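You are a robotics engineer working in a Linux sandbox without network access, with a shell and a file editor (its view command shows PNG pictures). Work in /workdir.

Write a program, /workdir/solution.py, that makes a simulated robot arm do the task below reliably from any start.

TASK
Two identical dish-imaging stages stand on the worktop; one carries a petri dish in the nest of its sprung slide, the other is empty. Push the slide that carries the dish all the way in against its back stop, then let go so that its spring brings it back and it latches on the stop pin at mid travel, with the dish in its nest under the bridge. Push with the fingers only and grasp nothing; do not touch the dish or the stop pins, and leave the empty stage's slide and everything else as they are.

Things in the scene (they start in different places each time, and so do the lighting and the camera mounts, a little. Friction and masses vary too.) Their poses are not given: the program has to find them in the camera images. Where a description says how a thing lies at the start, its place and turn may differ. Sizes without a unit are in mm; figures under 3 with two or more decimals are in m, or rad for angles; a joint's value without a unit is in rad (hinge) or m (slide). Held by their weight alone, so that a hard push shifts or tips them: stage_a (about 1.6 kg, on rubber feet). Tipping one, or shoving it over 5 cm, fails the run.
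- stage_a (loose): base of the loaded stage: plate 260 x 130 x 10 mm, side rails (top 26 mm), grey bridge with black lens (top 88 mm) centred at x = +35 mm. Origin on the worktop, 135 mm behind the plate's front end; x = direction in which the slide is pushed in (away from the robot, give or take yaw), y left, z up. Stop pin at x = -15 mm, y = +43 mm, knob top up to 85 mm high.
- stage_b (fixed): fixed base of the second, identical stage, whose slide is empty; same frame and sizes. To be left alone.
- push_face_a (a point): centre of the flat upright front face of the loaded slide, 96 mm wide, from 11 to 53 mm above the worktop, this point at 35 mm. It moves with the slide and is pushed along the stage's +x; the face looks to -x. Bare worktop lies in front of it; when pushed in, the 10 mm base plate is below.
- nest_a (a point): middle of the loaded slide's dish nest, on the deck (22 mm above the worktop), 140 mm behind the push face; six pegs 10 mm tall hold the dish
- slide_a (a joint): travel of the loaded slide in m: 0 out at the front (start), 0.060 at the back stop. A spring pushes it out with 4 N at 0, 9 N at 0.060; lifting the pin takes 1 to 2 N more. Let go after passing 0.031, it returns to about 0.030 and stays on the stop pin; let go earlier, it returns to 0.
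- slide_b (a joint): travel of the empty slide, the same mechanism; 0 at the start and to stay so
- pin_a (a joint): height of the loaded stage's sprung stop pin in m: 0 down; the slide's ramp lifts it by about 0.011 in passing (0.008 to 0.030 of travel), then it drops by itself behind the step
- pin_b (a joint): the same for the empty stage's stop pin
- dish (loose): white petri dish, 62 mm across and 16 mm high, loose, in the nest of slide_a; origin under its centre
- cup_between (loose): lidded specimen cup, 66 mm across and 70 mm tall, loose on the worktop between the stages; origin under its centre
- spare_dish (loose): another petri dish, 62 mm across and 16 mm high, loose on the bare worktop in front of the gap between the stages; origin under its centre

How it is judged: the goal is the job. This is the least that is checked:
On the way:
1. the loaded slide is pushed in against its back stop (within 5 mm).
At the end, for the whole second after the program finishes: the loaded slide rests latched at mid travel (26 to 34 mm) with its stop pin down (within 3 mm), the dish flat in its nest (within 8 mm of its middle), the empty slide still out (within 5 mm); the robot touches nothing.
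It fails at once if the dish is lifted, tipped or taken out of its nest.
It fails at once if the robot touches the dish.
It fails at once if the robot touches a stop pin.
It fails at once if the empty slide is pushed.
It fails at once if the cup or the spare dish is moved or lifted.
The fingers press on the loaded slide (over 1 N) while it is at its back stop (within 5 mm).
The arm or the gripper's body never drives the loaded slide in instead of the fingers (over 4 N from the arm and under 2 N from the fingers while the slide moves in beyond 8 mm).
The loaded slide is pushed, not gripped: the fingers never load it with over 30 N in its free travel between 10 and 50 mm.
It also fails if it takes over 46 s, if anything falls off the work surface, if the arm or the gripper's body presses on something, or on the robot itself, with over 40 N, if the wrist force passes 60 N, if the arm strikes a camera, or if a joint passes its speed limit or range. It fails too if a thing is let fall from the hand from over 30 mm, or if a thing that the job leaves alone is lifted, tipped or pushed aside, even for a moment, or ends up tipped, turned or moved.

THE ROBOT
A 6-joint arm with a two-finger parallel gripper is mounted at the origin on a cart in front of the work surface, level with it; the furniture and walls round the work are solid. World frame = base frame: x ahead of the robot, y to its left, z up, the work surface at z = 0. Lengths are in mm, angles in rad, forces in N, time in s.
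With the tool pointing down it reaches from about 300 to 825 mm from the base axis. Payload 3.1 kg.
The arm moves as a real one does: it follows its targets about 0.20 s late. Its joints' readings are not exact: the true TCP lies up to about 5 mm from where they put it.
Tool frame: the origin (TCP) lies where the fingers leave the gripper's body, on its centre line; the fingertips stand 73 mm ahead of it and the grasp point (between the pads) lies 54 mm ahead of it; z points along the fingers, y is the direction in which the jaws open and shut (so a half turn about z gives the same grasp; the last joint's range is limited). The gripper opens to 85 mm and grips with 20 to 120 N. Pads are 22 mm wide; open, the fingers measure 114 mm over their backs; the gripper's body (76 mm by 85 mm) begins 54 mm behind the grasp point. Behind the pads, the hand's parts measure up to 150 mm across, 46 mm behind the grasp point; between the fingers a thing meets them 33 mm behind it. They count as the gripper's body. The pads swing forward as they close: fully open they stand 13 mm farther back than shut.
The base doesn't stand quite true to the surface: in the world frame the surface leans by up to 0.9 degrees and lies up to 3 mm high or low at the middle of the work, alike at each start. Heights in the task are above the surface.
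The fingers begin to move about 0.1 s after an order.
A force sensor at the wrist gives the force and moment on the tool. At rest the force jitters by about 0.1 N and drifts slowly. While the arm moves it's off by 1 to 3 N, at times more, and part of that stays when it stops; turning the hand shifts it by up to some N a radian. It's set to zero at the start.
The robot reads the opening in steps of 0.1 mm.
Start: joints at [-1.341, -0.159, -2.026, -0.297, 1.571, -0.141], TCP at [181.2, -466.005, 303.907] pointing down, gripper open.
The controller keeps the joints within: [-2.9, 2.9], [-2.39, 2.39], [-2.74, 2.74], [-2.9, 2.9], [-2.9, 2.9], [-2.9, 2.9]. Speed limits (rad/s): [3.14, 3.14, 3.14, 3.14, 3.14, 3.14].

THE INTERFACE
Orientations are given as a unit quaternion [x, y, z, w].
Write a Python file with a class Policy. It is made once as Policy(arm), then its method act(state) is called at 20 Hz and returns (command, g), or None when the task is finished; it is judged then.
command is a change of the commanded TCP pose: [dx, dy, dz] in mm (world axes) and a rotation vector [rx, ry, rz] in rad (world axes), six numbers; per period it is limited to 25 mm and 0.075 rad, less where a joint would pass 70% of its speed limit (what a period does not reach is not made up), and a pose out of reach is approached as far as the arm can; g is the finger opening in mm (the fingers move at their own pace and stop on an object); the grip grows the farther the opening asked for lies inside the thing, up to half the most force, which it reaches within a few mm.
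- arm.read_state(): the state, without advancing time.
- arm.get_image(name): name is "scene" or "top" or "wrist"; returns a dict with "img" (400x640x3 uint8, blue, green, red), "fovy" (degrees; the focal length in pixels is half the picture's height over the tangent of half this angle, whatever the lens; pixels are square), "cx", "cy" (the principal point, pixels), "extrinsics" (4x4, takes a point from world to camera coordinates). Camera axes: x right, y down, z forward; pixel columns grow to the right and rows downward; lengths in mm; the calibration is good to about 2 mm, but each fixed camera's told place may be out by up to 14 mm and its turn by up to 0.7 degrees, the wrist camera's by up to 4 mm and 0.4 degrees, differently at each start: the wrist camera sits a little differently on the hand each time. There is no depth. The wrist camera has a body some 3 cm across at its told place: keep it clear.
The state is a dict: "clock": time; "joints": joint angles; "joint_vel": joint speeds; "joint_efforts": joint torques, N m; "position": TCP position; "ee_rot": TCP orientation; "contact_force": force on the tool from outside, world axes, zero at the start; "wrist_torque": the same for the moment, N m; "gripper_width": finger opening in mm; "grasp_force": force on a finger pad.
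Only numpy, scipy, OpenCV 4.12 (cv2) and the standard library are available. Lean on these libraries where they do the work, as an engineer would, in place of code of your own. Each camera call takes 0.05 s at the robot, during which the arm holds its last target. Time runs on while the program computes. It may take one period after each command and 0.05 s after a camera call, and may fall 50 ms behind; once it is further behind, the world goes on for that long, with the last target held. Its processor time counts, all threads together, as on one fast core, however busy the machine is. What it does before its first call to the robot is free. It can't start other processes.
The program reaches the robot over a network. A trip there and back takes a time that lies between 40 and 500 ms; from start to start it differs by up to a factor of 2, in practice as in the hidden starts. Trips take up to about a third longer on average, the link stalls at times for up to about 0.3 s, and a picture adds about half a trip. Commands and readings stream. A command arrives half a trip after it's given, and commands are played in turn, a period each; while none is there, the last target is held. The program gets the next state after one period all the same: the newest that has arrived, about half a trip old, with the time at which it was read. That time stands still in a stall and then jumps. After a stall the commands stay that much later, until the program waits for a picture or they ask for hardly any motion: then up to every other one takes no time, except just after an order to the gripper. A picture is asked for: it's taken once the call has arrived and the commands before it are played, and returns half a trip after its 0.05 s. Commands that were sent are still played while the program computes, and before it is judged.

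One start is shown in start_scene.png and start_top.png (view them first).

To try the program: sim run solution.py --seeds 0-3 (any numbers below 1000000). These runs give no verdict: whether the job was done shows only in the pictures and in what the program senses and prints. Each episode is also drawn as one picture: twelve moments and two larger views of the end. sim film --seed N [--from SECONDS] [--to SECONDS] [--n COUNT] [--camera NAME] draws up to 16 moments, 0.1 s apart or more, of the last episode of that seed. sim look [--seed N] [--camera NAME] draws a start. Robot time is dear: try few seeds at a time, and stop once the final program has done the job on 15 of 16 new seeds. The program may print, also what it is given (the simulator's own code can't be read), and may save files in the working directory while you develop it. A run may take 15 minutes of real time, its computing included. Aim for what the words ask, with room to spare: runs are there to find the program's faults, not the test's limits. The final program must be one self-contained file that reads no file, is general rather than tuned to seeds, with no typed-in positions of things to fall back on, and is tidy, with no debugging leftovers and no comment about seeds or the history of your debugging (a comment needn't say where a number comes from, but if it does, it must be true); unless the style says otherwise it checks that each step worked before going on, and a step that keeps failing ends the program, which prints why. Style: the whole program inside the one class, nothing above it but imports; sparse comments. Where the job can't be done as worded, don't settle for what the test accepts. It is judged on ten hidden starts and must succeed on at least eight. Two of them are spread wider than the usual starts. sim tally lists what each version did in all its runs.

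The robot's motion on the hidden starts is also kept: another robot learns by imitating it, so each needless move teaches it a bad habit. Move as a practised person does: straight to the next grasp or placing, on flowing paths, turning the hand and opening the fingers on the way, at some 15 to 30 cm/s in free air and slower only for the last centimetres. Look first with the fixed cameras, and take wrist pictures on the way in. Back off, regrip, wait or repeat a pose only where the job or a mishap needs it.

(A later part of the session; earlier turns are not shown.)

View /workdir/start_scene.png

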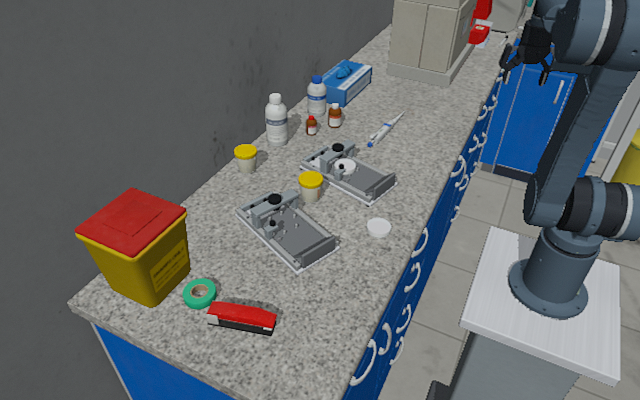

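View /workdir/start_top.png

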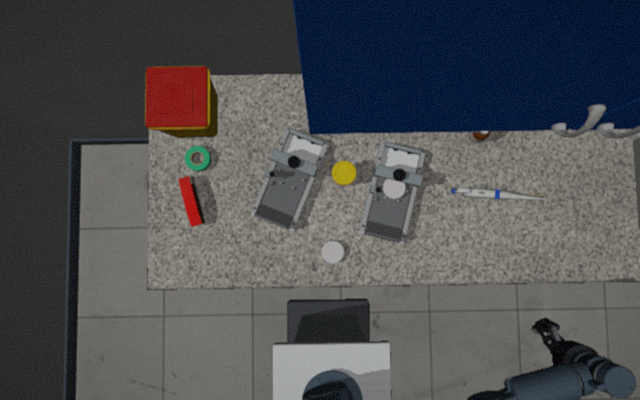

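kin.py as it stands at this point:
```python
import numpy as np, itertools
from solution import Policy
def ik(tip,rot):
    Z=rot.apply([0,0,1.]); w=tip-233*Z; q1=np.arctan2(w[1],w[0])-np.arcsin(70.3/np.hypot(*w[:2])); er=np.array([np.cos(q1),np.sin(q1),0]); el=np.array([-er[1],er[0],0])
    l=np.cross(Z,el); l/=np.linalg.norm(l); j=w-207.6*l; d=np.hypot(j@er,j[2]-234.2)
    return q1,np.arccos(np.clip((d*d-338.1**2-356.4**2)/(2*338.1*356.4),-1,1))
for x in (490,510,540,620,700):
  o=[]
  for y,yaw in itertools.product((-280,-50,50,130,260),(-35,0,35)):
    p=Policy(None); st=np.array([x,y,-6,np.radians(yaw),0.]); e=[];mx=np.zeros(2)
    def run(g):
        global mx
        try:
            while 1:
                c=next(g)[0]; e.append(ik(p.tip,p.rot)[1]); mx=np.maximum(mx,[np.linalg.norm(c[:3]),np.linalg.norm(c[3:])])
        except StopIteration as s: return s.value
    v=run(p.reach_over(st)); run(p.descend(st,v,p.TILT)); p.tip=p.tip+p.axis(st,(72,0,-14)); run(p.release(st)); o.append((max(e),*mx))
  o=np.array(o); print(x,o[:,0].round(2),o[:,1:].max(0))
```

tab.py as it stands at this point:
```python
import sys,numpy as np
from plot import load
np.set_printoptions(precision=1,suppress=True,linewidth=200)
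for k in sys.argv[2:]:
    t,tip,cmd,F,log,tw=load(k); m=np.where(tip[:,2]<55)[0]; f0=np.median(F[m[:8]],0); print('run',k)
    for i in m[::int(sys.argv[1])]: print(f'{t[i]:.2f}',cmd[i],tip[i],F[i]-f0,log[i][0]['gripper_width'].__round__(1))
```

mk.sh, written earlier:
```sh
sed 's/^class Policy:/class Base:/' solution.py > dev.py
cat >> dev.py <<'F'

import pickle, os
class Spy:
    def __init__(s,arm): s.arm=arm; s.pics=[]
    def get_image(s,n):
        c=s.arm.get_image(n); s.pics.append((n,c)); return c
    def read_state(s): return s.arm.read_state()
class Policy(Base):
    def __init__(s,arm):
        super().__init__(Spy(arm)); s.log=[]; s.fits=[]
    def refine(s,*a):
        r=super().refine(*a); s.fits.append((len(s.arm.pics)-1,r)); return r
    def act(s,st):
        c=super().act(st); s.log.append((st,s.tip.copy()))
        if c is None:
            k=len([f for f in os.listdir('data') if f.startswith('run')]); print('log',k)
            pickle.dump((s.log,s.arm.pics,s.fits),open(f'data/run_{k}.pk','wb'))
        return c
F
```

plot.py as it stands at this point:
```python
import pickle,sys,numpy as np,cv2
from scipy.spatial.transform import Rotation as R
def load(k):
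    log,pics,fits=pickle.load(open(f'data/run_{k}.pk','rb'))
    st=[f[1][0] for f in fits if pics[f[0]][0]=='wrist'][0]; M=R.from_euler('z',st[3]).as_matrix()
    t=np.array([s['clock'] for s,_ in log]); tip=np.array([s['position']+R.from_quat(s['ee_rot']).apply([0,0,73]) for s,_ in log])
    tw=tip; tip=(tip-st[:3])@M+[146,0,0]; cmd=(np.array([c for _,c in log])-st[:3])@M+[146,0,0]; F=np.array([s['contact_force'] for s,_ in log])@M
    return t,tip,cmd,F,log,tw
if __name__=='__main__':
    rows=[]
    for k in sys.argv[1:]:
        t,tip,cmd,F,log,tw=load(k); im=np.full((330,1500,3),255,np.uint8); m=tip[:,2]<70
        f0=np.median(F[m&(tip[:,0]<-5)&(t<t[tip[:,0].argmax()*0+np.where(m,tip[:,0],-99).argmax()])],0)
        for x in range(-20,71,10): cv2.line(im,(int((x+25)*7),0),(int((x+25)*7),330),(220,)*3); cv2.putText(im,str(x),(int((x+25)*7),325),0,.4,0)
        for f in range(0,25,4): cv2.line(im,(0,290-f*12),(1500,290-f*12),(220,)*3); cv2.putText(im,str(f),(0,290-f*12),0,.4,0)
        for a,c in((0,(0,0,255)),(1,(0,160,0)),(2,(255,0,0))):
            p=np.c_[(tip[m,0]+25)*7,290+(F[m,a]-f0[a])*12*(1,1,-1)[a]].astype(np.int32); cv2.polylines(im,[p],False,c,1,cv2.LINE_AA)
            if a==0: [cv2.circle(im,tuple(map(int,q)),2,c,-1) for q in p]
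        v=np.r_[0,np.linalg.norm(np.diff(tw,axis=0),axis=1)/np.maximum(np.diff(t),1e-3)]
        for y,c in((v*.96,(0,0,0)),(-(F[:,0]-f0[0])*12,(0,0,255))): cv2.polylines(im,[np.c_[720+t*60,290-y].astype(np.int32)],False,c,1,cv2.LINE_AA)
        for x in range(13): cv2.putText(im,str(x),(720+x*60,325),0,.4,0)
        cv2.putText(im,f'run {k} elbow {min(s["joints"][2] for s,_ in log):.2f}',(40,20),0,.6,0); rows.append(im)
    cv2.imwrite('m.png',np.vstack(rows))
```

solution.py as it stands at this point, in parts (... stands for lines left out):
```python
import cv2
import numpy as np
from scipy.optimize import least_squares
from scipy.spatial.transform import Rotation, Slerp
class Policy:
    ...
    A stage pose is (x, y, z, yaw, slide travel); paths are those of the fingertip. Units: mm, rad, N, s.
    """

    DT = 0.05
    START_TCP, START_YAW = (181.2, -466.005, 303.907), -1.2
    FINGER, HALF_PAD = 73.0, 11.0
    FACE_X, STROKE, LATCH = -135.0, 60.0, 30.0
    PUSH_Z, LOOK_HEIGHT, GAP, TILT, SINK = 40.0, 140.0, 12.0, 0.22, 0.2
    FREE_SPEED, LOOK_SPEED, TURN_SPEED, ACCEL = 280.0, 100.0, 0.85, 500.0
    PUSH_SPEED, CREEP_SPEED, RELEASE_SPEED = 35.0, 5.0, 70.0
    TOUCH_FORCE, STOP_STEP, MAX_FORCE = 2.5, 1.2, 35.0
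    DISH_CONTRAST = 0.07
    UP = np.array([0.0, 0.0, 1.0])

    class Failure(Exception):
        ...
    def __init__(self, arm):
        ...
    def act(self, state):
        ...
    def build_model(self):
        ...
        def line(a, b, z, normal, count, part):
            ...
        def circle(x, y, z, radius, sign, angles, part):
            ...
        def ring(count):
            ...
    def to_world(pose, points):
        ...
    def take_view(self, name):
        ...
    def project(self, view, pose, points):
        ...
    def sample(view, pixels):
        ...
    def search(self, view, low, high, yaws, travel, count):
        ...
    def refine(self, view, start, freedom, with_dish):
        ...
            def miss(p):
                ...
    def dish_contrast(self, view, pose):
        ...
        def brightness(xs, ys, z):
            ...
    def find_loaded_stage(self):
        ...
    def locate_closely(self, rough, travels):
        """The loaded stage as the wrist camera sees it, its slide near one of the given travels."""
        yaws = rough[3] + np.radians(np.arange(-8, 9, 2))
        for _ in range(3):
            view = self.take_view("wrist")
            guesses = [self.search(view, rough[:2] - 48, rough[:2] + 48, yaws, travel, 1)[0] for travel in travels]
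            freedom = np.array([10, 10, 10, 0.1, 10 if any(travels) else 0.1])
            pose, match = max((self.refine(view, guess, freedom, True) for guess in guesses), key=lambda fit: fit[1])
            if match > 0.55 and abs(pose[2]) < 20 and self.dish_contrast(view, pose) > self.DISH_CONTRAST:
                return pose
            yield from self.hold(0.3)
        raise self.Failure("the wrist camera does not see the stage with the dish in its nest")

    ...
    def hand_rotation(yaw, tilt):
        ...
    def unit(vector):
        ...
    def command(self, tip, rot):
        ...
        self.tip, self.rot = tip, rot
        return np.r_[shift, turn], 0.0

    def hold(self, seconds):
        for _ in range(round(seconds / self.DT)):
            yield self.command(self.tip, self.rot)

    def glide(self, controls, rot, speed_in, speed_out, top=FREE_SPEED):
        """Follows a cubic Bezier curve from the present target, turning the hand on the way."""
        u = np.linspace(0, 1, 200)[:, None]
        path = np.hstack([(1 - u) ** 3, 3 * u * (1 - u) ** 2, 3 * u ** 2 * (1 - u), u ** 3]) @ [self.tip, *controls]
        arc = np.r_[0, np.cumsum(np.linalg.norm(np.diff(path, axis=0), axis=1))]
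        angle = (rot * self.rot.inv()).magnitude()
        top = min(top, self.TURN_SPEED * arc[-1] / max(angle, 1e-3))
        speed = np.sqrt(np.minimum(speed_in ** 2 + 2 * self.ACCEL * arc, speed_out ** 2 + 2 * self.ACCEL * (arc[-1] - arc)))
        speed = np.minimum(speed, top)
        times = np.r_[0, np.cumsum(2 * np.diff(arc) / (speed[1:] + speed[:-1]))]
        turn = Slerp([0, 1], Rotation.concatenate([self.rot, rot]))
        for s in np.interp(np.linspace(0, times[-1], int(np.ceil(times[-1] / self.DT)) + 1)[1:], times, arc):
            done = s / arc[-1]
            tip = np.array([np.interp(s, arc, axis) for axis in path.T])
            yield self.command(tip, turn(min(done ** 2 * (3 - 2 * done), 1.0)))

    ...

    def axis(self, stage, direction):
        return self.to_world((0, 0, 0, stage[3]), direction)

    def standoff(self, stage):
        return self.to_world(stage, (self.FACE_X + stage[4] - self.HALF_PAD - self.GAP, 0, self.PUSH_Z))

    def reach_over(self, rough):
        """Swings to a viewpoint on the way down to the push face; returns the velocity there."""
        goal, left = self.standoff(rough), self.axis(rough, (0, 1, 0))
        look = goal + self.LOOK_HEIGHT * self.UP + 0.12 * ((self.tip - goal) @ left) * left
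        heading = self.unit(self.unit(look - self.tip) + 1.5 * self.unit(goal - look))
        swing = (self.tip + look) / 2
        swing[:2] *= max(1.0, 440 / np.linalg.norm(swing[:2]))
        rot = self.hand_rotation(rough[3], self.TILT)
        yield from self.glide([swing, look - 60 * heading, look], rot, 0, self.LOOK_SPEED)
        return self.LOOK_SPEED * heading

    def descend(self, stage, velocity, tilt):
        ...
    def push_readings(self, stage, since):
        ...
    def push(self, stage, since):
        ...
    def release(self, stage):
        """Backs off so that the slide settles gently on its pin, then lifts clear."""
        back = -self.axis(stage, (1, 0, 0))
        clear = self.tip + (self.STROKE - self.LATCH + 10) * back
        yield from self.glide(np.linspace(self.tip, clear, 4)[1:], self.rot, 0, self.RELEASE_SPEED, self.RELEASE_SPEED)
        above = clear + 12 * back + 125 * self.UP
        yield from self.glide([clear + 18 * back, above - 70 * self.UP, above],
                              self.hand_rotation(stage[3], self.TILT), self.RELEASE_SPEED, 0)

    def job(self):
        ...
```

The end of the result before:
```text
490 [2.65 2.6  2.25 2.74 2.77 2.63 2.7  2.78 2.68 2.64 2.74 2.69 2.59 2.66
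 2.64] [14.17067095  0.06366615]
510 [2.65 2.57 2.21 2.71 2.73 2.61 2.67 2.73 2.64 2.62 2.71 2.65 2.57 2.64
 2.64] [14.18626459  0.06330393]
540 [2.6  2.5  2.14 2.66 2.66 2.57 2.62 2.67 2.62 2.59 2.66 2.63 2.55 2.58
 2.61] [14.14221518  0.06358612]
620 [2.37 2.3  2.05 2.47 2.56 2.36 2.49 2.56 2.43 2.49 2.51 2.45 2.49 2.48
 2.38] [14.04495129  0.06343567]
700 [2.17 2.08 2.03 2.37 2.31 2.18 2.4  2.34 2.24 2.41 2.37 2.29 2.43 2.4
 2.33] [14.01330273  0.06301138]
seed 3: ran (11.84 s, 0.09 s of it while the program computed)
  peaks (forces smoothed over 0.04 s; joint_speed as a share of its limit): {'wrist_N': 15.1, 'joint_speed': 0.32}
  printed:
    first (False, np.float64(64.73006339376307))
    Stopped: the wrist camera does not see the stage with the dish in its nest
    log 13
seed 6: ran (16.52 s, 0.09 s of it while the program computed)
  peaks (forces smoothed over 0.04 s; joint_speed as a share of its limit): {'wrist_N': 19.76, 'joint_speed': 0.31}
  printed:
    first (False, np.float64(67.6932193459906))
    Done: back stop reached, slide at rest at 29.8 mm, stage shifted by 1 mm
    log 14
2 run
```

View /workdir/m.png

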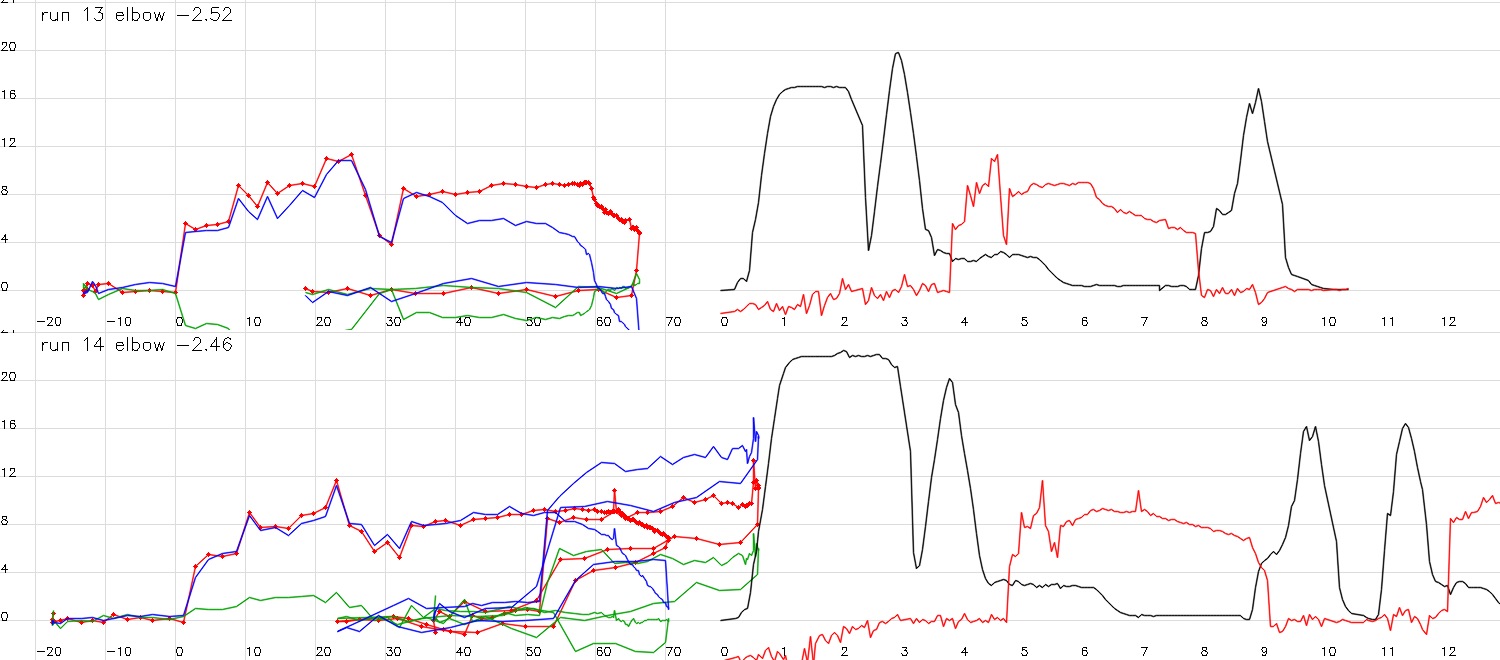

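```bash
cd /workdir; python3 - <<'E'
import pickle,cv2,numpy as np
ims=[]
for k in (13,14,7):
    log,pics,fits=pickle.load(open(f'data/run_{k}.pk','rb'))
    w=[c['img'] for n,c in pics if n=='wrist']; ims.append(np.hstack([w[0],w[-1]]))
    for i,(p,m) in fits: print(k,i,p.round(1),round(m,2))
cv2.imwrite('m.png',np.vstack(ims))
exec(open('kin.py').read().split('for x in')[0])
p=Policy(None); st=np.array([490,50,-6,0,0.]); e=[]
def run(g):
    try:
        while 1: next(g); e.append(round(float(ik(p.tip,p.rot)[1]),2))
    except StopIteration as s: print(e[::2]); e.clear(); return s.value
v=run(p.reach_over(st)); run(p.descend(st,v,p.TILT)); p.tip=p.tip+p.axis(st,(72,0,-14)); run(p.release(st))
E
```

View /workdir/m.png

```text
13 0 [ 5.875e+02 -1.642e+02  0.000e+00  2.000e-01 -0.000e+00] 0.78
13 0 [ 6.313e+02  1.861e+02 -0.000e+00 -1.000e-01  0.000e+00] 0.69
13 1 [ 5.853e+02 -1.500e+02 -6.800e+00  2.000e-01 -0.000e+00] 0.89
13 2 [ 6.200e+02 -1.444e+02 -6.200e+00  2.000e-01  2.990e+01] 0.88
13 2 [ 6.201e+02 -1.444e+02 -6.400e+00  2.000e-01 -6.400e+00] 0.78
13 3 [ 6.199e+02 -1.445e+02 -5.200e+00  2.000e-01  2.990e+01] 0.89
13 3 [ 6.199e+02 -1.445e+02 -6.300e+00  2.000e-01 -6.700e+00] 0.78
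13 4 [ 6.198e+02 -1.446e+02 -5.300e+00  2.000e-01  2.980e+01] 0.93
13 4 [ 5.750e+02 -1.531e+02 -4.900e+00  2.000e-01  3.000e-01] 0.47
14 0 [ 6.378e+02  1.730e+02 -0.000e+00 -2.000e-01  0.000e+00] 0.72
14 0 [ 5.762e+02 -2.198e+02 -0.000e+00 -1.000e-01  0.000e+00] 0.82
14 1 [ 6.363e+02  1.768e+02 -4.700e+00 -2.000e-01  0.000e+00] 0.88
14 2 [ 6.603e+02  1.700e+02 -5.400e+00 -2.000e-01  2.990e+01] 0.96
14 2 [ 6.881e+02  1.642e+02 -6.200e+00 -2.000e-01  1.600e+00] 0.82
14 3 [ 6.601e+02  1.700e+02 -5.300e+00 -2.000e-01  3.010e+01] 0.98
14 3 [ 6.895e+02  1.639e+02 -6.100e+00 -2.000e-01  3.000e-01] 0.76
14 4 [ 6.611e+02  1.702e+02 -5.400e+00 -2.000e-01  2.980e+01] 0.97
14 4 [ 6.905e+02  1.640e+02 -6.400e+00 -2.000e-01 -1.000e-01] 0.76
7 0 [ 5.565e+02 -5.630e+01 -0.000e+00  1.000e-01  0.000e+00] 0.68
7 0 [ 5.890e+02  1.969e+02 -0.000e+00  1.000e-01  0.000e+00] 0.71
7 1 [549.8 -52.9  -7.5   0.    0. ] 0.88
7 2 [550.4 -54.   -6.5   0.   29.9] 0.9
7 2 [578.2 -52.8  -7.7   0.    2.2] 0.72
[2.03, 2.03, 2.05, 2.07, 2.1, 2.15, 2.19, 2.24, 2.29, 2.34, 2.39, 2.43, 2.47, 2.51, 2.54, 2.58, 2.61, 2.63, 2.66, 2.68, 2.71, 2.72]
[2.74, 2.75, 2.75, 2.72, 2.66, 2.62, 2.6, 2.6, 2.59]
[2.39, 2.41, 2.43, 2.45, 2.47, 2.49, 2.51, 2.53, 2.56, 2.61, 2.69, 2.75, 2.77, 2.77, 2.77, 2.76]
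```

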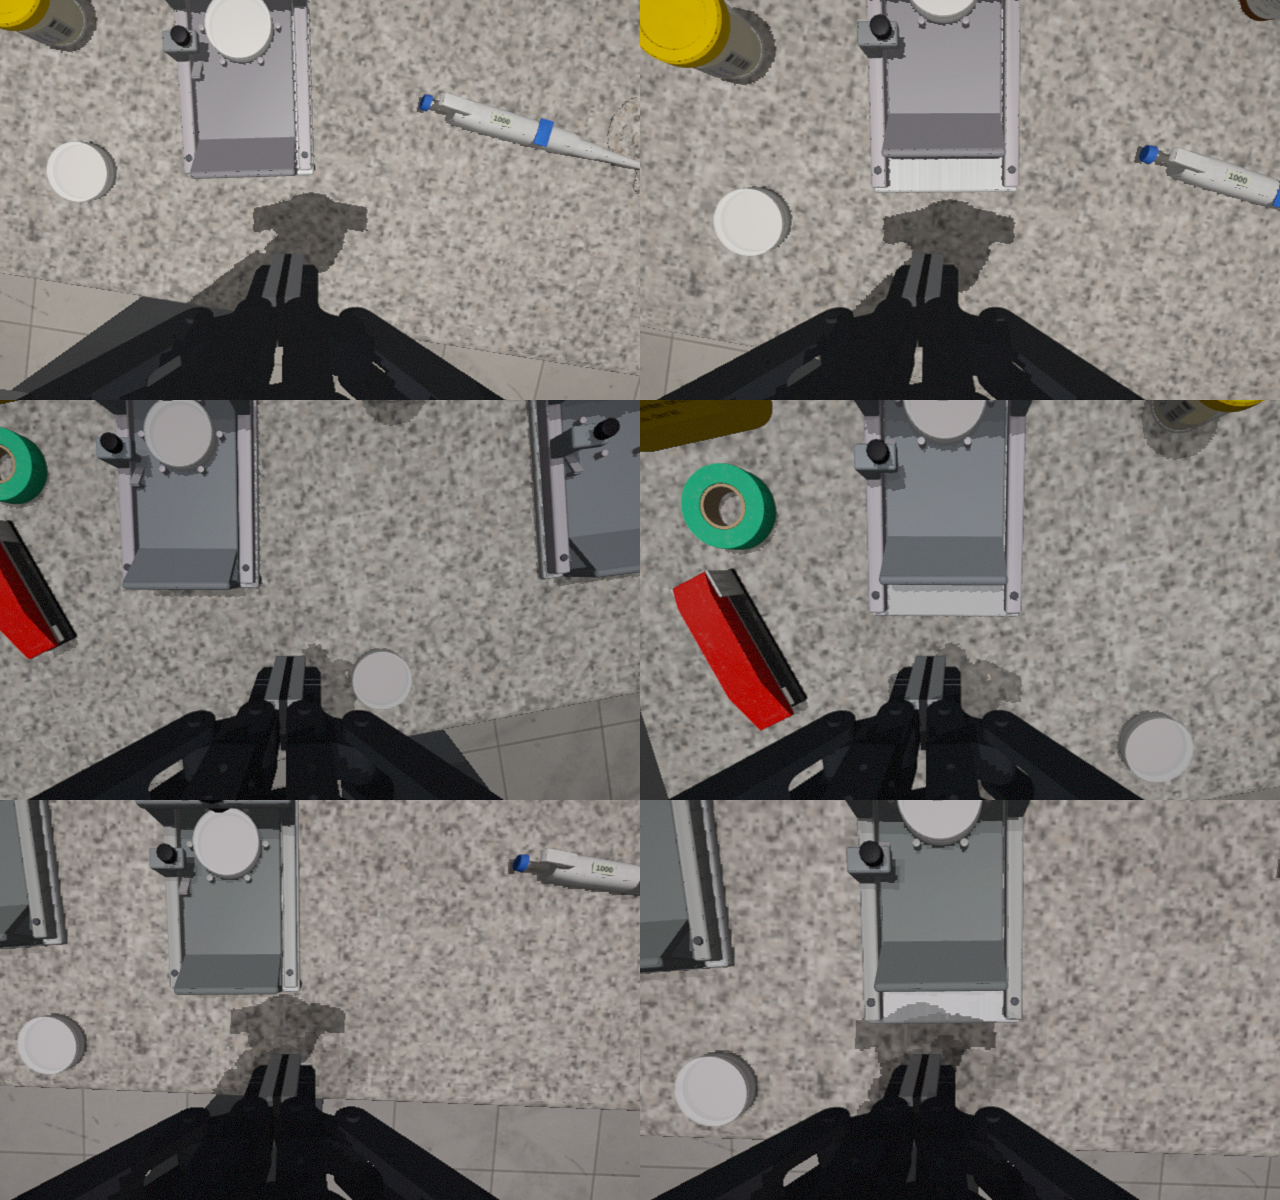

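```bash
cd /workdir; python3 - <<'E'
s=open('solution.py').read()
s=s.replace('''        for _ in range(3):
            view = self.take_view("wrist")
''','''        for attempt in range(3):
            if attempt:
                yield from self.straight(self.tip + 30 * self.UP, 0, 0, self.FREE_SPEED)
            view = self.take_view("wrist")
''').replace('''            yield from self.hold(0.3)
''','')
i=s.index("    def hold("); j=s.index("    def glide(")
s=s[:i]+s[j:]
s=s.replace('''    # The job
''','''    def straight(self, goal, speed_in, speed_out, top):
        yield from self.glide(np.linspace(self.tip, goal, 4)[1:], self.rot, speed_in, speed_out, top)

    # The job
''')
s=s.replace('''    def reach_over(''','''    def viewpoint(self, point):
        """A place above point for wrist pictures, higher near the base to leave the elbow room."""
        return point + (self.LOOK_HEIGHT + np.clip(430 - np.linalg.norm(point[:2]), 0, 70)) * self.UP

    def reach_over(''')
s=s.replace("look = goal + self.LOOK_HEIGHT * self.UP + 0.12","look = self.viewpoint(goal) + 0.12")
s=s.replace('''        yield from self.glide(np.linspace(self.tip, clear, 4)[1:], self.rot, 0, self.RELEASE_SPEED, self.RELEASE_SPEED)
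        above = clear + 12 * back + 125 * self.UP
        yield from self.glide([clear + 18 * back, above - 70 * self.UP, above],
''','''        yield from self.straight(clear, 0, self.RELEASE_SPEED, self.RELEASE_SPEED)
        above = self.viewpoint(clear)
        yield from self.glide([clear + 20 * back, above - 70 * self.UP, above],
''')
s=s.replace("40.0, 140.0, 12.0","40.0, 150.0, 12.0")
open('solution.py','w').write(s)
E
python3 kin.py; cat solution.py; sh mk.sh;  sim run dev.py --seeds 100-103 | grep -v drawn
```

```text
490 [2.65 2.6  2.25 2.64 2.6  2.63 2.65 2.61 2.64 2.61 2.62 2.63 2.57 2.65
 2.64] [14.29406546  0.06360142]
510 [2.65 2.57 2.21 2.64 2.62 2.61 2.64 2.61 2.64 2.59 2.63 2.64 2.55 2.63
 2.64] [14.17503089  0.0632564 ]
540 [2.6  2.5  2.14 2.64 2.64 2.57 2.61 2.64 2.62 2.56 2.65 2.63 2.53 2.57
 2.61] [14.19737834  0.06354698]
620 [2.37 2.3  2.04 2.46 2.56 2.35 2.47 2.56 2.43 2.48 2.51 2.45 2.47 2.46
 2.38] [14.02838316  0.06337645]
700 [2.16 2.07 2.03 2.35 2.31 2.17 2.38 2.33 2.23 2.4  2.36 2.28 2.42 2.39
 2.32] [14.00583323  0.06299448]
import cv2
import numpy as np
from scipy.optimize import least_squares
from scipy.spatial.transform import Rotation, Slerp


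class Policy:
    """Pushes the loaded slide to its back stop with shut fingers and lets it back onto its pin.

    A stage pose is (x, y, z, yaw, slide travel); paths are those of the fingertip. Units: mm, rad, N, s.
    """

    DT = 0.05
    START_TCP, START_YAW = (181.2, -466.005, 303.907), -1.2
    FINGER, HALF_PAD = 73.0, 11.0
    FACE_X, STROKE, LATCH = -135.0, 60.0, 30.0
    PUSH_Z, LOOK_HEIGHT, GAP, TILT, SINK = 40.0, 150.0, 12.0, 0.22, 0.2
    FREE_SPEED, LOOK_SPEED, TURN_SPEED, ACCEL = 280.0, 100.0, 0.85, 500.0
    PUSH_SPEED, CREEP_SPEED, RELEASE_SPEED = 35.0, 5.0, 70.0
    TOUCH_FORCE, STOP_STEP, MAX_FORCE = 2.5, 1.2, 35.0
    DISH_CONTRAST = 0.07
    UP = np.array([0.0, 0.0, 1.0])

    class Failure(Exception):
        pass

    def __init__(self, arm):
        cv2.setNumThreads(1)
        self.arm = arm
        self.rot = self.hand_rotation(self.START_YAW, 0.0)
        self.tip = self.START_TCP - self.FINGER * self.UP
        self.history = []
        self.build_model()
        self.steps = self.job()

    def act(self, state):
        self.state = state
        if not self.history or state["clock"] > self.history[-1][0]:
            tip = state["position"] + Rotation.from_quat(state["ee_rot"]).apply(self.FINGER * self.UP)
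            self.history.append((state["clock"], tip, np.array(state["contact_force"])))
        try:
            return next(self.steps, None)
        except self.Failure as why:
            print("Stopped:", why)
            return None

    # Vision

    def build_model(self):
        """Edge samples of a stage: point, normal towards the brighter side, and the part it is on."""
        rows = []

        def line(a, b, z, normal, count, part):
            rows.extend((*p, z, *normal, part) for p in np.linspace(a, b, count))

        def circle(x, y, z, radius, sign, angles, part):
            for c, s in zip(np.cos(angles), np.sin(angles)):
                rows.append((x + radius * c, y + radius * s, z, sign * c, sign * s, part))

        def ring(count):
            return np.arange(count) * 2 * np.pi / count

        base, slide, dish = range(3)
        for side, end in ((1, -34), (-1, 8)):
            line((-122, side * 50.5), (end, side * 50.5), 26, (0, side), 20, base)
            line((-122, side * 63), (end, side * 63), 26, (0, -side), 14, base)
            circle(-115, side * 56.5, 26, 3, 1, ring(6), base)
        circle(35, 0, 85, 17, 1, ring(20), base)
        circle(-15, 43, 65, 7.5, 1, ring(10), base)
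        line((-97, -42), (-97, 42), 22, (1, 0), 20, slide)
        circle(5, 0, 37, 31, -1, np.radians(np.linspace(100, 270, 18)), dish)
        rows = np.array(rows, float)
        self.points = rows[:, :3]
        self.normals = np.c_[rows[:, 3:5], np.zeros(len(rows))]
        self.slide_axis = np.outer(rows[:, 5] != base, (1, 0, 0))
        self.on_dish = rows[:, 5] == dish

    @staticmethod
    def to_world(pose, points):
        c, s = np.cos(pose[3]), np.sin(pose[3])
        return np.asarray(points) @ np.array([[c, s, 0], [-s, c, 0], [0, 0, 1]]) + pose[:3]

    def take_view(self, name):
        """Log brightness and projection matrix of a new picture."""
        shot = self.arm.get_image(name)
        grey = cv2.cvtColor(shot["img"], cv2.COLOR_BGR2GRAY).astype(np.float32)
        f = len(grey) / 2 / np.tan(np.radians(shot["fovy"]) / 2)
        lens = np.array([[f, 0, shot["cx"]], [0, f, shot["cy"]], [0, 0, 1]])
        return np.log(cv2.GaussianBlur(grey, (0, 0), 0.6) + 20), lens @ np.asarray(shot["extrinsics"])[:3]

    def project(self, view, pose, points):
        p = self.to_world(pose, points) @ view[1][:, :3].T + view[1][:, 3]
        return p[..., :2] / p[..., 2:]

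    @staticmethod
    def sample(view, pixels):
        return cv2.remap(view[0], pixels.astype(np.float32), None, cv2.INTER_LINEAR, borderValue=np.nan)

    def search(self, view, low, high, yaws, travel, count):
        """The best matching stage poses with their origin between the corners low and high."""
        cell, half = 3.0, 48
        size = ((np.subtract(high, low) / cell).astype(int) + 2 * half + 1).tolist()
        corner = np.subtract(low, half * cell)
        layers = []
        for z in (25, 80):
            plane = np.array([[cell, 0, corner[0]], [0, cell, corner[1]], [0, 0, z], [0, 0, 1]])
            flat = cv2.warpPerspective(view[0], view[1] @ plane, size, borderMode=cv2.BORDER_REPLICATE,
                                       flags=cv2.INTER_LINEAR | cv2.WARP_INVERSE_MAP)
            gy, gx = np.gradient(cv2.GaussianBlur(flat, (0, 0), 0.8))
            norm = np.hypot(gx, gy) + 0.04
            layers += [gx / norm, gy / norm]
        points, normals = (self.points + travel * self.slide_axis)[~self.on_dish], self.normals[~self.on_dish]
        scores = np.zeros((len(yaws), size[1] - 2 * half, size[0] - 2 * half), np.float32)
        for score, yaw in zip(scores, yaws):
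            turn = (0, 0, 0, yaw)
            cells = np.rint(self.to_world(turn, points)[:, :2] / cell).astype(int) + half
            for (u, v), n, upper in zip(cells, self.to_world(turn, normals).tolist(), points[:, 2] > 50):
                for k in (0, 1):
                    score += n[k] * layers[2 * upper + k][v:v + score.shape[0], u:u + score.shape[1]]
        best, poses = scores.max(0), []
        for _ in range(count):
            u, v = cv2.minMaxLoc(best)[3]
            poses.append(np.array([low[0] + u * cell, low[1] + v * cell, 0, yaws[scores[:, v, u].argmax()], travel]))
            cv2.circle(best, (u, v), int(90 / cell), -1e9, -1)
        return poses

    def refine(self, view, start, freedom, with_dish):
        """Fits the model to the picture's edges; returns the pose and the share of visible samples that agree."""
        use = with_dish | ~self.on_dish
        points, normals, shift = self.points[use], self.normals[use], self.slide_axis[use]
        pose = start
        for reach in (7.0, 4.0, 2.5):
            placed = points + pose[4] * shift
            pixels = self.project(view, pose, placed)
            per_mm = self.project(view, pose, placed + normals) - pixels
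            offsets = np.linspace(-reach, reach, 29)
            line = pixels[:, None] + offsets[:, None] * per_mm[:, None]
            scale = np.linalg.norm(per_mm, axis=1)
            across = per_mm / scale[:, None]
            rise = np.nan_to_num(self.sample(view, line + across[:, None]) - self.sample(view, line - across[:, None]))
            peak = rise.argmax(1)
            found = (rise.max(1) > 0.05) & (peak > 0) & (peak < len(offsets) - 1)
            edges = line[np.arange(len(line)), peak]

            def miss(p):
                return ((self.project(view, p, points + p[4] * shift) - edges) * across).sum(1) / scale

            pose = least_squares(lambda p: np.r_[miss(p)[found], (p - start) / freedom], pose, x_scale=freedom,
                                 loss="soft_l1", f_scale=reach / 4, max_nfev=8).x
        visible = np.isfinite(self.sample(view, pixels[None])[0])
        return pose, np.sum(found & (np.abs(miss(pose)) < 1.5)) / max(visible.sum(), len(points) / 2)

    def dish_contrast(self, view, pose):
        """How much brighter the nest is than the lit part of the deck before it, as a log ratio."""
        def brightness(xs, ys, z):
            return self.sample(view, self.project(view, pose, [[(x + pose[4], y, z) for x in xs for y in ys]]))

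        nest = brightness(range(-20, -3, 4), range(-12, 13, 4), 38)
        deck = brightness(range(-85, -44, 8), range(-30, 31, 10), 22)
        return np.nan_to_num(np.median(nest) - np.percentile(deck, 80))

    def find_loaded_stage(self):
        for camera in ("top", "scene", "top"):
            view = self.take_view(camera)
            guesses = self.search(view, (440, -420), (800, 420), np.radians(np.arange(-51, 52, 3)), 0, 2)
            fits = [self.refine(view, guess, np.array([10, 10, 0.1, 0.1, 0.1]), False) for guess in guesses]
            stages = [(self.dish_contrast(view, pose), pose) for pose, match in fits if match > 0.5]
            contrast, pose = max(stages, key=lambda stage: stage[0], default=(0, None))
            if contrast > self.DISH_CONTRAST:
                return pose
        raise self.Failure("no stage with a dish is seen by the fixed cameras")

    def locate_closely(self, rough, travels):
        """The loaded stage as the wrist camera sees it, its slide near one of the given travels."""
        yaws = rough[3] + np.radians(np.arange(-8, 9, 2))
        for attempt in range(3):
            if attempt:
                yield from self.straight(self.tip + 30 * self.UP, 0, 0, self.FREE_SPEED)
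            view = self.take_view("wrist")
            guesses = [self.search(view, rough[:2] - 48, rough[:2] + 48, yaws, travel, 1)[0] for travel in travels]
            freedom = np.array([10, 10, 10, 0.1, 10 if any(travels) else 0.1])
            pose, match = max((self.refine(view, guess, freedom, True) for guess in guesses), key=lambda fit: fit[1])
            if match > 0.55 and abs(pose[2]) < 20 and self.dish_contrast(view, pose) > self.DISH_CONTRAST:
                return pose
        raise self.Failure("the wrist camera does not see the stage with the dish in its nest")

    # Motion

    @staticmethod
    def hand_rotation(yaw, tilt):
        """Fingers down with their tips leaning ahead by tilt, the camera on the leading side."""
        return Rotation.from_euler("ZYX", [yaw, -tilt, np.pi])

    @staticmethod
    def unit(vector):
        return vector / np.linalg.norm(vector)

    def command(self, tip, rot):
        shift = tip - self.tip - self.FINGER * (rot.apply(self.UP) - self.rot.apply(self.UP))
        turn = (rot * self.rot.inv()).as_rotvec()
        self.tip, self.rot = tip, rot
        return np.r_[shift, turn], 0.0

    def glide(self, controls, rot, speed_in, speed_out, top=FREE_SPEED):
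        """Follows a cubic Bezier curve from the present target, turning the hand on the way."""
        u = np.linspace(0, 1, 200)[:, None]
        path = np.hstack([(1 - u) ** 3, 3 * u * (1 - u) ** 2, 3 * u ** 2 * (1 - u), u ** 3]) @ [self.tip, *controls]
        arc = np.r_[0, np.cumsum(np.linalg.norm(np.diff(path, axis=0), axis=1))]
        angle = (rot * self.rot.inv()).magnitude()
        top = min(top, self.TURN_SPEED * arc[-1] / max(angle, 1e-3))
        speed = np.sqrt(np.minimum(speed_in ** 2 + 2 * self.ACCEL * arc, speed_out ** 2 + 2 * self.ACCEL * (arc[-1] - arc)))
        speed = np.minimum(speed, top)
        times = np.r_[0, np.cumsum(2 * np.diff(arc) / (speed[1:] + speed[:-1]))]
        turn = Slerp([0, 1], Rotation.concatenate([self.rot, rot]))
        for s in np.interp(np.linspace(0, times[-1], int(np.ceil(times[-1] / self.DT)) + 1)[1:], times, arc):
            done = s / arc[-1]
            tip = np.array([np.interp(s, arc, axis) for axis in path.T])
            yield self.command(tip, turn(min(done ** 2 * (3 - 2 * done), 1.0)))

    def straight(self, goal, speed_in, speed_out, top):
        yield from self.glide(np.linspace(self.tip, goal, 4)[1:], self.rot, speed_in, speed_out, top)

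    # The job

    def axis(self, stage, direction):
        return self.to_world((0, 0, 0, stage[3]), direction)

    def standoff(self, stage):
        return self.to_world(stage, (self.FACE_X + stage[4] - self.HALF_PAD - self.GAP, 0, self.PUSH_Z))

    def viewpoint(self, point):
        """A place above point for wrist pictures, higher near the base to leave the elbow room."""
        return point + (self.LOOK_HEIGHT + np.clip(430 - np.linalg.norm(point[:2]), 0, 70)) * self.UP

    def reach_over(self, rough):
        """Swings to a viewpoint on the way down to the push face; returns the velocity there."""
        goal, left = self.standoff(rough), self.axis(rough, (0, 1, 0))
        look = self.viewpoint(goal) + 0.12 * ((self.tip - goal) @ left) * left
        heading = self.unit(self.unit(look - self.tip) + 1.5 * self.unit(goal - look))
        swing = (self.tip + look) / 2
        swing[:2] *= max(1.0, 440 / np.linalg.norm(swing[:2]))
        rot = self.hand_rotation(rough[3], self.TILT)
        yield from self.glide([swing, look - 60 * heading, look], rot, 0, self.LOOK_SPEED)
        return self.LOOK_SPEED * heading

    def descend(self, stage, velocity, tilt):
        goal = self.standoff(stage)
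        # Close to the base the elbow has no room for leading fingertips.
        room = np.interp(np.linalg.norm(goal[:2]), (335, 440), (-self.TILT, self.TILT))
        rot = self.hand_rotation(stage[3], min(tilt, room))
        controls = [self.tip + 0.5 * velocity, goal - 15 * self.axis(stage, (1, 0, 0)), goal]
        yield from self.glide(controls, rot, np.linalg.norm(velocity), self.PUSH_SPEED)

    def push_readings(self, stage, since):
        """Slide travel that the fingertip stands for, and the force on the face, from the last free readings on."""
        ahead, goal = self.axis(stage, (1, 0, 0)), self.standoff(stage)
        _, tips, forces = map(np.array, zip(*self.history[since:]))
        travel, force = (tips - goal) @ ahead + stage[4] - self.GAP, -forces @ ahead
        first = np.flatnonzero((travel < stage[4] - 8) | (tips[:, 2] > goal[2] + 20))[-1]
        return travel[first:], force[first:] - np.median(force[max(first - 5, 0):first + 1])

    def push(self, stage, since):
        """Pushes until the back stop is felt; returns whether it was, and the travel pushed through."""
        ahead, goal = self.axis(stage, (1, 0, 0)), self.standoff(stage)
        # The spring alone can shove the stage: sinking along the face drags it down onto its feet.
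        direction = ahead - self.SINK * self.UP
        deadline, depth = self.state["clock"] + 9, 0.0
        while self.state["clock"] < deadline:
            travel, force = self.push_readings(stage, since)
            target = (self.tip - goal) @ ahead + stage[4] - self.GAP
            pressed = force > self.TOUCH_FORCE
            touch = np.flatnonzero(pressed[1:-2] & pressed[2:-1] & pressed[3:])
            if touch.size:
                free, loaded = travel[touch[0]:touch[0] + 2]
                error = min((free + loaded) / 2, free + 1) - stage[4]
                travel, target = travel - error, target - error
                depth = travel[-1]
            elif travel[-1] > stage[4] + 20:
                break
            spring = force[(travel > self.STROKE - 14) & (travel < self.STROKE - 4)]
            if depth > self.STROKE - 2 and spring.size and force[-2:].min() > np.median(spring) + self.STOP_STEP:
                return True, depth
            if target > self.STROKE + 10 or force[-2:].min() > self.MAX_FORCE:
                break
            speed = np.clip(4 * (self.STROKE + 1 - target), self.CREEP_SPEED, self.PUSH_SPEED)
            yield self.command(self.tip + speed * self.DT * direction, self.rot)
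        return False, depth

    def release(self, stage):
        """Backs off so that the slide settles gently on its pin, then lifts clear."""
        back = -self.axis(stage, (1, 0, 0))
        clear = self.tip + (self.STROKE - self.LATCH + 10) * back
        yield from self.straight(clear, 0, self.RELEASE_SPEED, self.RELEASE_SPEED)
        above = self.viewpoint(clear)
        yield from self.glide([clear + 20 * back, above - 70 * self.UP, above],
                              self.hand_rotation(stage[3], self.TILT), self.RELEASE_SPEED, 0)

    def job(self):
        stage = self.find_loaded_stage()
        velocity = yield from self.reach_over(stage)
        stage = yield from self.locate_closely(stage, [0])
        # On a second try the fingers lean over the face's top edge, which holds a slippery stage down harder.
        for tilt in (self.TILT, -self.TILT):
            since = len(self.history) - 1
            yield from self.descend(stage, velocity, tilt)
            felt, depth = yield from self.push(stage, since)
            yield from self.release(stage)
            before = stage
            stage = yield from self.locate_closely(before, [self.LATCH, 0])
            shove = (stage[:3] - before[:3]) @ self.axis(stage, (1, 0, 0))
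            at_stop = felt or depth - shove > self.STROKE - 1
            outcome = (f"back stop {'reached' if at_stop else 'not reached'}, slide at rest at {stage[4]:.1f} mm, "
                       f"stage shifted by {abs(shove):.0f} mm")
            if at_stop and abs(stage[4] - self.LATCH) < 4:
                print("Done:", outcome)
                return
            velocity = np.zeros(3)
        raise self.Failure(outcome)
seed 100: ran (10.14 s, 0.1 s of it while the program computed)
  peaks (forces smoothed over 0.04 s; joint_speed as a share of its limit): {'wrist_N': 20.17, 'joint_speed': 0.35}
  printed:
    Done: back stop reached, slide at rest at 30.0 mm, stage shifted by 0 mm
    log 18
seed 101: ran (10.67 s, 0.09 s of it while the program computed)
  peaks (forces smoothed over 0.04 s; joint_speed as a share of its limit): {'wrist_N': 13.6, 'joint_speed': 0.31}
  printed:
    Done: back stop reached, slide at rest at 30.4 mm, stage shifted by 18 mm
    log 17
seed 102: ran (10.12 s, 0.09 s of it while the program computed)
  peaks (forces smoothed over 0.04 s; joint_speed as a share of its limit): {'wrist_N': 26.95, 'joint_speed': 0.35}
  printed:
    Done: back stop reached, slide at rest at 30.3 mm, stage shifted by 0 mm
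    log 16
seed 103: ran (8.99 s, 0.09 s of it while the program computed)
  peaks (forces smoothed over 0.04 s; joint_speed as a share of its limit): {'wrist_N': 31.71, 'joint_speed': 0.35}
  printed:
    Done: back stop reached, slide at rest at 30.2 mm, stage shifted by 1 mm
    log 15
4 run
```

```bash
cd /workdir; python3 plot.py 15 16 17 18; python3 tab.py 1 17 | head -90
```

View /workdir/m.png

```text
run 17
3.44 [-6.7  0.  38.9] [-12.5  -2.3  54.1] [ 0.2 -0.1 -0.6] 0.0
3.49 [-5.   0.  38.6] [-12.2  -1.5  49.6] [ 0.6 -0.9 -0.8] 0.0
3.54 [-3.2  0.  38.2] [-12.   -0.5  46. ] [ 0.4 -0.3  0.6] 0.0
3.59 [-1.5  0.  37.9] [-12.    0.7  42.7] [-0.3 -0.2 -0. ] 0.0
3.64 [ 0.3  0.  37.5] [-11.7   1.6  40.1] [-0.3  0.4 -0.5] 0.0
3.69 [ 2.   0.  37.2] [-10.1   1.5  39.2] [-0.   0.1  0. ] 0.0
3.74 [ 3.8  0.  36.8] [-8.1  1.2 38.9] [-0.1  0.3  0.5] 0.0
3.79 [ 5.5  0.  36.5] [-6.1  0.9 38.5] [0.  0.4 0.5] 0.0
3.84 [ 7.3  0.  36.1] [-4.2  0.7 38.2] [ 0.2 -0.1  0.3] 0.0
3.89 [ 9.   0.  35.8] [-2.3  0.5 37.9] [-0.2  0.3  0.5] 0.0
3.94 [10.8  0.  35.4] [-0.5  0.4 37.6] [-0.1  0.3  0.2] 0.0
3.97 [12.5  0.  35.1] [ 0.4  0.3 37.5] [-0.5  0.5  0.1] 0.0
3.97 [14.3  0.  34.7] [ 0.4  0.3 37.5] [-0.5  0.5  0.1] 0.0
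3.97 [16.   0.  34.4] [ 0.4  0.3 37.5] [-0.5  0.5  0.1] 0.0
4.14 [17.8  0.  34. ] [ 6.3 -0.1 36.7] [-4.8  1.8  4.7] -0.0
4.19 [19.5  0.  33.7] [ 7.4 -0.1 36.7] [-4.8  1.8  4.6] -0.0
4.24 [21.3  0.  33.3] [ 8.2 -0.2 36.6] [-5.   1.9  4.7] -0.0
4.29 [23.  0. 33.] [ 9.1 -0.2 36.4] [-5.4  2.   4.7] -0.0
4.34 [24.8  0.  32.6] [10.3 -0.3 36.3] [-5.7  2.4  5.1] -0.0
4.39 [26.5  0.  32.3] [11.6 -0.4 36.2] [-9.   3.2  8.1] -0.0
4.44 [28.3  0.  31.9] [13.1 -0.5 35.9] [-8.6  3.3  7.1] -0.0
4.49 [30.   0.  31.6] [14.7 -0.7 35.8] [-8.2  3.3  7.2] -0.0
4.54 [31.8  0.  31.2] [16.4 -1.  35.7] [-9.   3.5  8.3] -0.0
4.59 [33.5  0.  30.9] [18.2 -1.4 35.7] [-9.   3.4  8.7] -0.0
4.64 [35.3  0.  30.5] [19.9 -1.8 35.5] [-8.7  3.1  8.3] -0.0
4.69 [37.   0.  30.2] [21.3 -2.3 35.1] [-8.5  2.8  7.7] -0.0
4.74 [38.8  0.  29.8] [22.7 -2.8 34.6] [-8.5  3.1  7.6] -0.0
4.79 [40.5  0.  29.5] [24.2 -3.5 34.2] [-8.8  3.2  7.5] -0.0
4.84 [42.3  0.  29.1] [25.7 -4.1 33.9] [-8.5  3.1  7.7] -0.0
4.89 [44.   0.  28.8] [27.2 -4.8 33.5] [-8.1  3.2  7.7] 0.0
4.94 [45.8  0.  28.4] [28.7 -5.4 33.2] [-9.6  2.3  8.6] 0.0
4.99 [47.5  0.  28.1] [30.5 -5.8 33.2] [-9.4  1.7  9. ] 0.0
5.04 [49.3  0.  27.7] [32.4 -6.1 33.1] [-10.1   1.   10. ] 0.0
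5.09 [51.   0.  27.4] [34.1 -6.3 32.7] [-9.   0.5  8.8] 0.0
5.14 [52.8  0.  27. ] [35.8 -6.5 32.4] [-10.3   0.6   9.4] 0.0
5.19 [54.5  0.  26.7] [37.5 -6.6 32. ] [-9.5  0.4  8.9] 0.0
5.24 [56.1  0.  26.4] [39.3 -6.7 31.8] [-10.    0.5   9.4] 0.0
5.28 [57.4  0.  26.1] [40.8 -6.7 31.5] [-9.2  0.3  8.9] 0.0
5.34 [58.4  0.  25.9] [42.7 -6.8 31.1] [-10.2   0.6  10.1] 0.0
5.39 [59.2  0.  25.8] [44.6 -6.8 30.8] [-9.  -0.1  8.7] 0.0
5.44 [59.8  0.  25.6] [46.3 -6.7 30.2] [-8.1 -0.4  6.9] 0.0
5.49 [60.4  0.  25.5] [48.1 -6.6 29.8] [-6.6 -0.4  5.9] -0.0
5.54 [60.8  0.  25.4] [49.8 -6.5 29.4] [-7. -0.  6.] -0.0
5.59 [61.1  0.  25.4] [51.6 -6.3 28.9] [-5.4 -0.3  5.2] -0.0
5.64 [61.4  0.  25.3] [53.1 -6.3 28.7] [-7.   0.4  7. ] -0.0
5.69 [61.6  0.  25.3] [54.5 -6.3 28.4] [-7.5  1.   6.9] -0.0
5.74 [61.9  0.  25.2] [55.7 -6.2 28.2] [-7.1  0.7  6.9] -0.0
5.79 [62.1  0.  25.2] [56.7 -6.2 28. ] [-7.3  0.5  7. ] -0.0
5.84 [62.4  0.  25.1] [57.6 -6.2 27.8] [-7.3  0.6  6.8] -0.0
5.89 [62.6  0.  25.1] [58.3 -6.2 27.6] [-7.4  0.5  7.1] -0.0
5.94 [62.9  0.  25. ] [58.9 -6.2 27.6] [-7.8  0.5  7.7] -0.0
5.99 [63.1  0.  25. ] [59.4 -6.1 27.5] [-7.5  0.6  6.8] -0.0
6.04 [63.4  0.  24.9] [59.7 -6.1 27.3] [-7.7  0.8  7.5] -0.0
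6.09 [63.6  0.  24.9] [60.1 -6.1 27.3] [-7.7  0.8  7.5] -0.0
6.14 [63.9  0.  24.8] [60.5 -6.1 27.3] [-7.6  0.8  7.8] -0.0
6.19 [64.1  0.  24.8] [60.7 -6.1 27.2] [-7.7  0.7  7.1] 0.0
6.24 [64.4  0.  24.7] [60.9 -6.1 27.1] [-7.7  0.8  7.1] 0.0
6.29 [64.6  0.  24.7] [61.2 -6.1 27.1] [-7.5  0.8  7.2] 0.0
6.34 [64.9  0.  24.6] [61.5 -6.1 27.1] [-7.5  0.8  7.5] 0.0
6.39 [65.1  0.  24.6] [61.8 -6.1 27.1] [-7.6  0.9  7.7] 0.0
6.44 [65.4  0.  24.5] [62.1 -6.1 27. ] [-7.5  0.5  7.4] 0.0
6.49 [65.6  0.  24.5] [62.3 -6.1 26.9] [-7.7  0.5  7.2] 0.0
6.54 [65.9  0.  24.4] [62.5 -6.1 26.8] [-7.6  0.6  7.4] 0.0
6.59 [66.1  0.  24.4] [62.8 -6.1 26.8] [-7.7  0.7  7.6] 0.0
6.64 [66.4  0.  24.3] [63.1 -6.1 26.8] [-7.8  0.6  7.5] 0.0
6.69 [66.6  0.  24.3] [63.3 -6.1 26.7] [-7.7  0.9  7.7] 0.0
6.74 [66.9  0.  24.2] [63.6 -6.1 26.7] [-7.7  0.8  7.8] 0.0
6.79 [67.1  0.  24.2] [63.9 -6.1 26.7] [-7.7  0.9  7.8] 0.0
6.84 [67.4  0.  24.1] [64.1 -6.1 26.7] [-7.4  0.8  7.6] 0.0
6.89 [67.6  0.  24.1] [64.3 -6.1 26.5] [-7.8  1.   7.5] 0.0
6.94 [67.9  0.  24. ] [64.5 -6.1 26.4] [-7.8  0.8  7.5] 0.0
6.99 [68.1  0.  24. ] [64.7 -6.1 26.3] [-7.9  1.   7.5] 0.0
7.04 [68.4  0.  23.9] [65.  -6.1 26.3] [-7.9  1.   7.7] 0.0
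7.09 [68.6  0.  23.9] [65.3 -6.1 26.3] [-7.9  1.1  7.8] 0.0
7.14 [68.9  0.  23.8] [65.6 -6.1 26.3] [-7.9  0.9  7.4] 0.0
7.19 [69.1  0.  23.8] [65.8 -6.1 26.2] [-8.1  0.8  7.3] 0.0
7.24 [69.4  0.  23.7] [66.  -6.1 26.1] [-7.9  0.9  7.6] 0.0
7.29 [69.6  0.  23.7] [66.3 -6.1 26.1] [-8.1  1.2  7.9] 0.0
7.34 [69.9  0.  23.6] [66.6 -6.1 26.1] [-8.2  1.2  7.8] 0.0
7.39 [69.3  0.  23.6] [66.8 -6.  26. ] [-8.4  0.9  7.7] 0.0
7.44 [67.4  0.  23.6] [67.  -6.1 25.9] [-8.3  0.9  7.5] 0.0
7.49 [64.4  0.  23.6] [67.3 -6.  25.9] [-8.1  0.9  7.5] 0.0
7.54 [61.   0.  23.6] [67.6 -6.1 25.9] [-8.1  1.1  7.8] 0.0
7.59 [57.5  0.  23.6] [67.9 -6.  25.9] [-8.3  1.1  8.1] 0.0
7.64 [54.   0.  23.6] [68.1 -6.1 25.7] [-8.3  1.3  7.7] 0.0
7.69 [50.6  0.  23.6] [68.2 -6.1 25.6] [-8.1  1.2  7.6] 0.0
7.74 [47.1  0.  23.6] [68.2 -6.1 25.6] [-7.8  1.   7.4] 0.0
7.79 [43.7  0.  23.6] [68.2 -6.1 25.6] [-7.8  1.   7.5] 0.0
7.84 [40.2  0.  23.6] [68.1 -6.  25.6] [-5.8  0.1  6.9] 0.0
```

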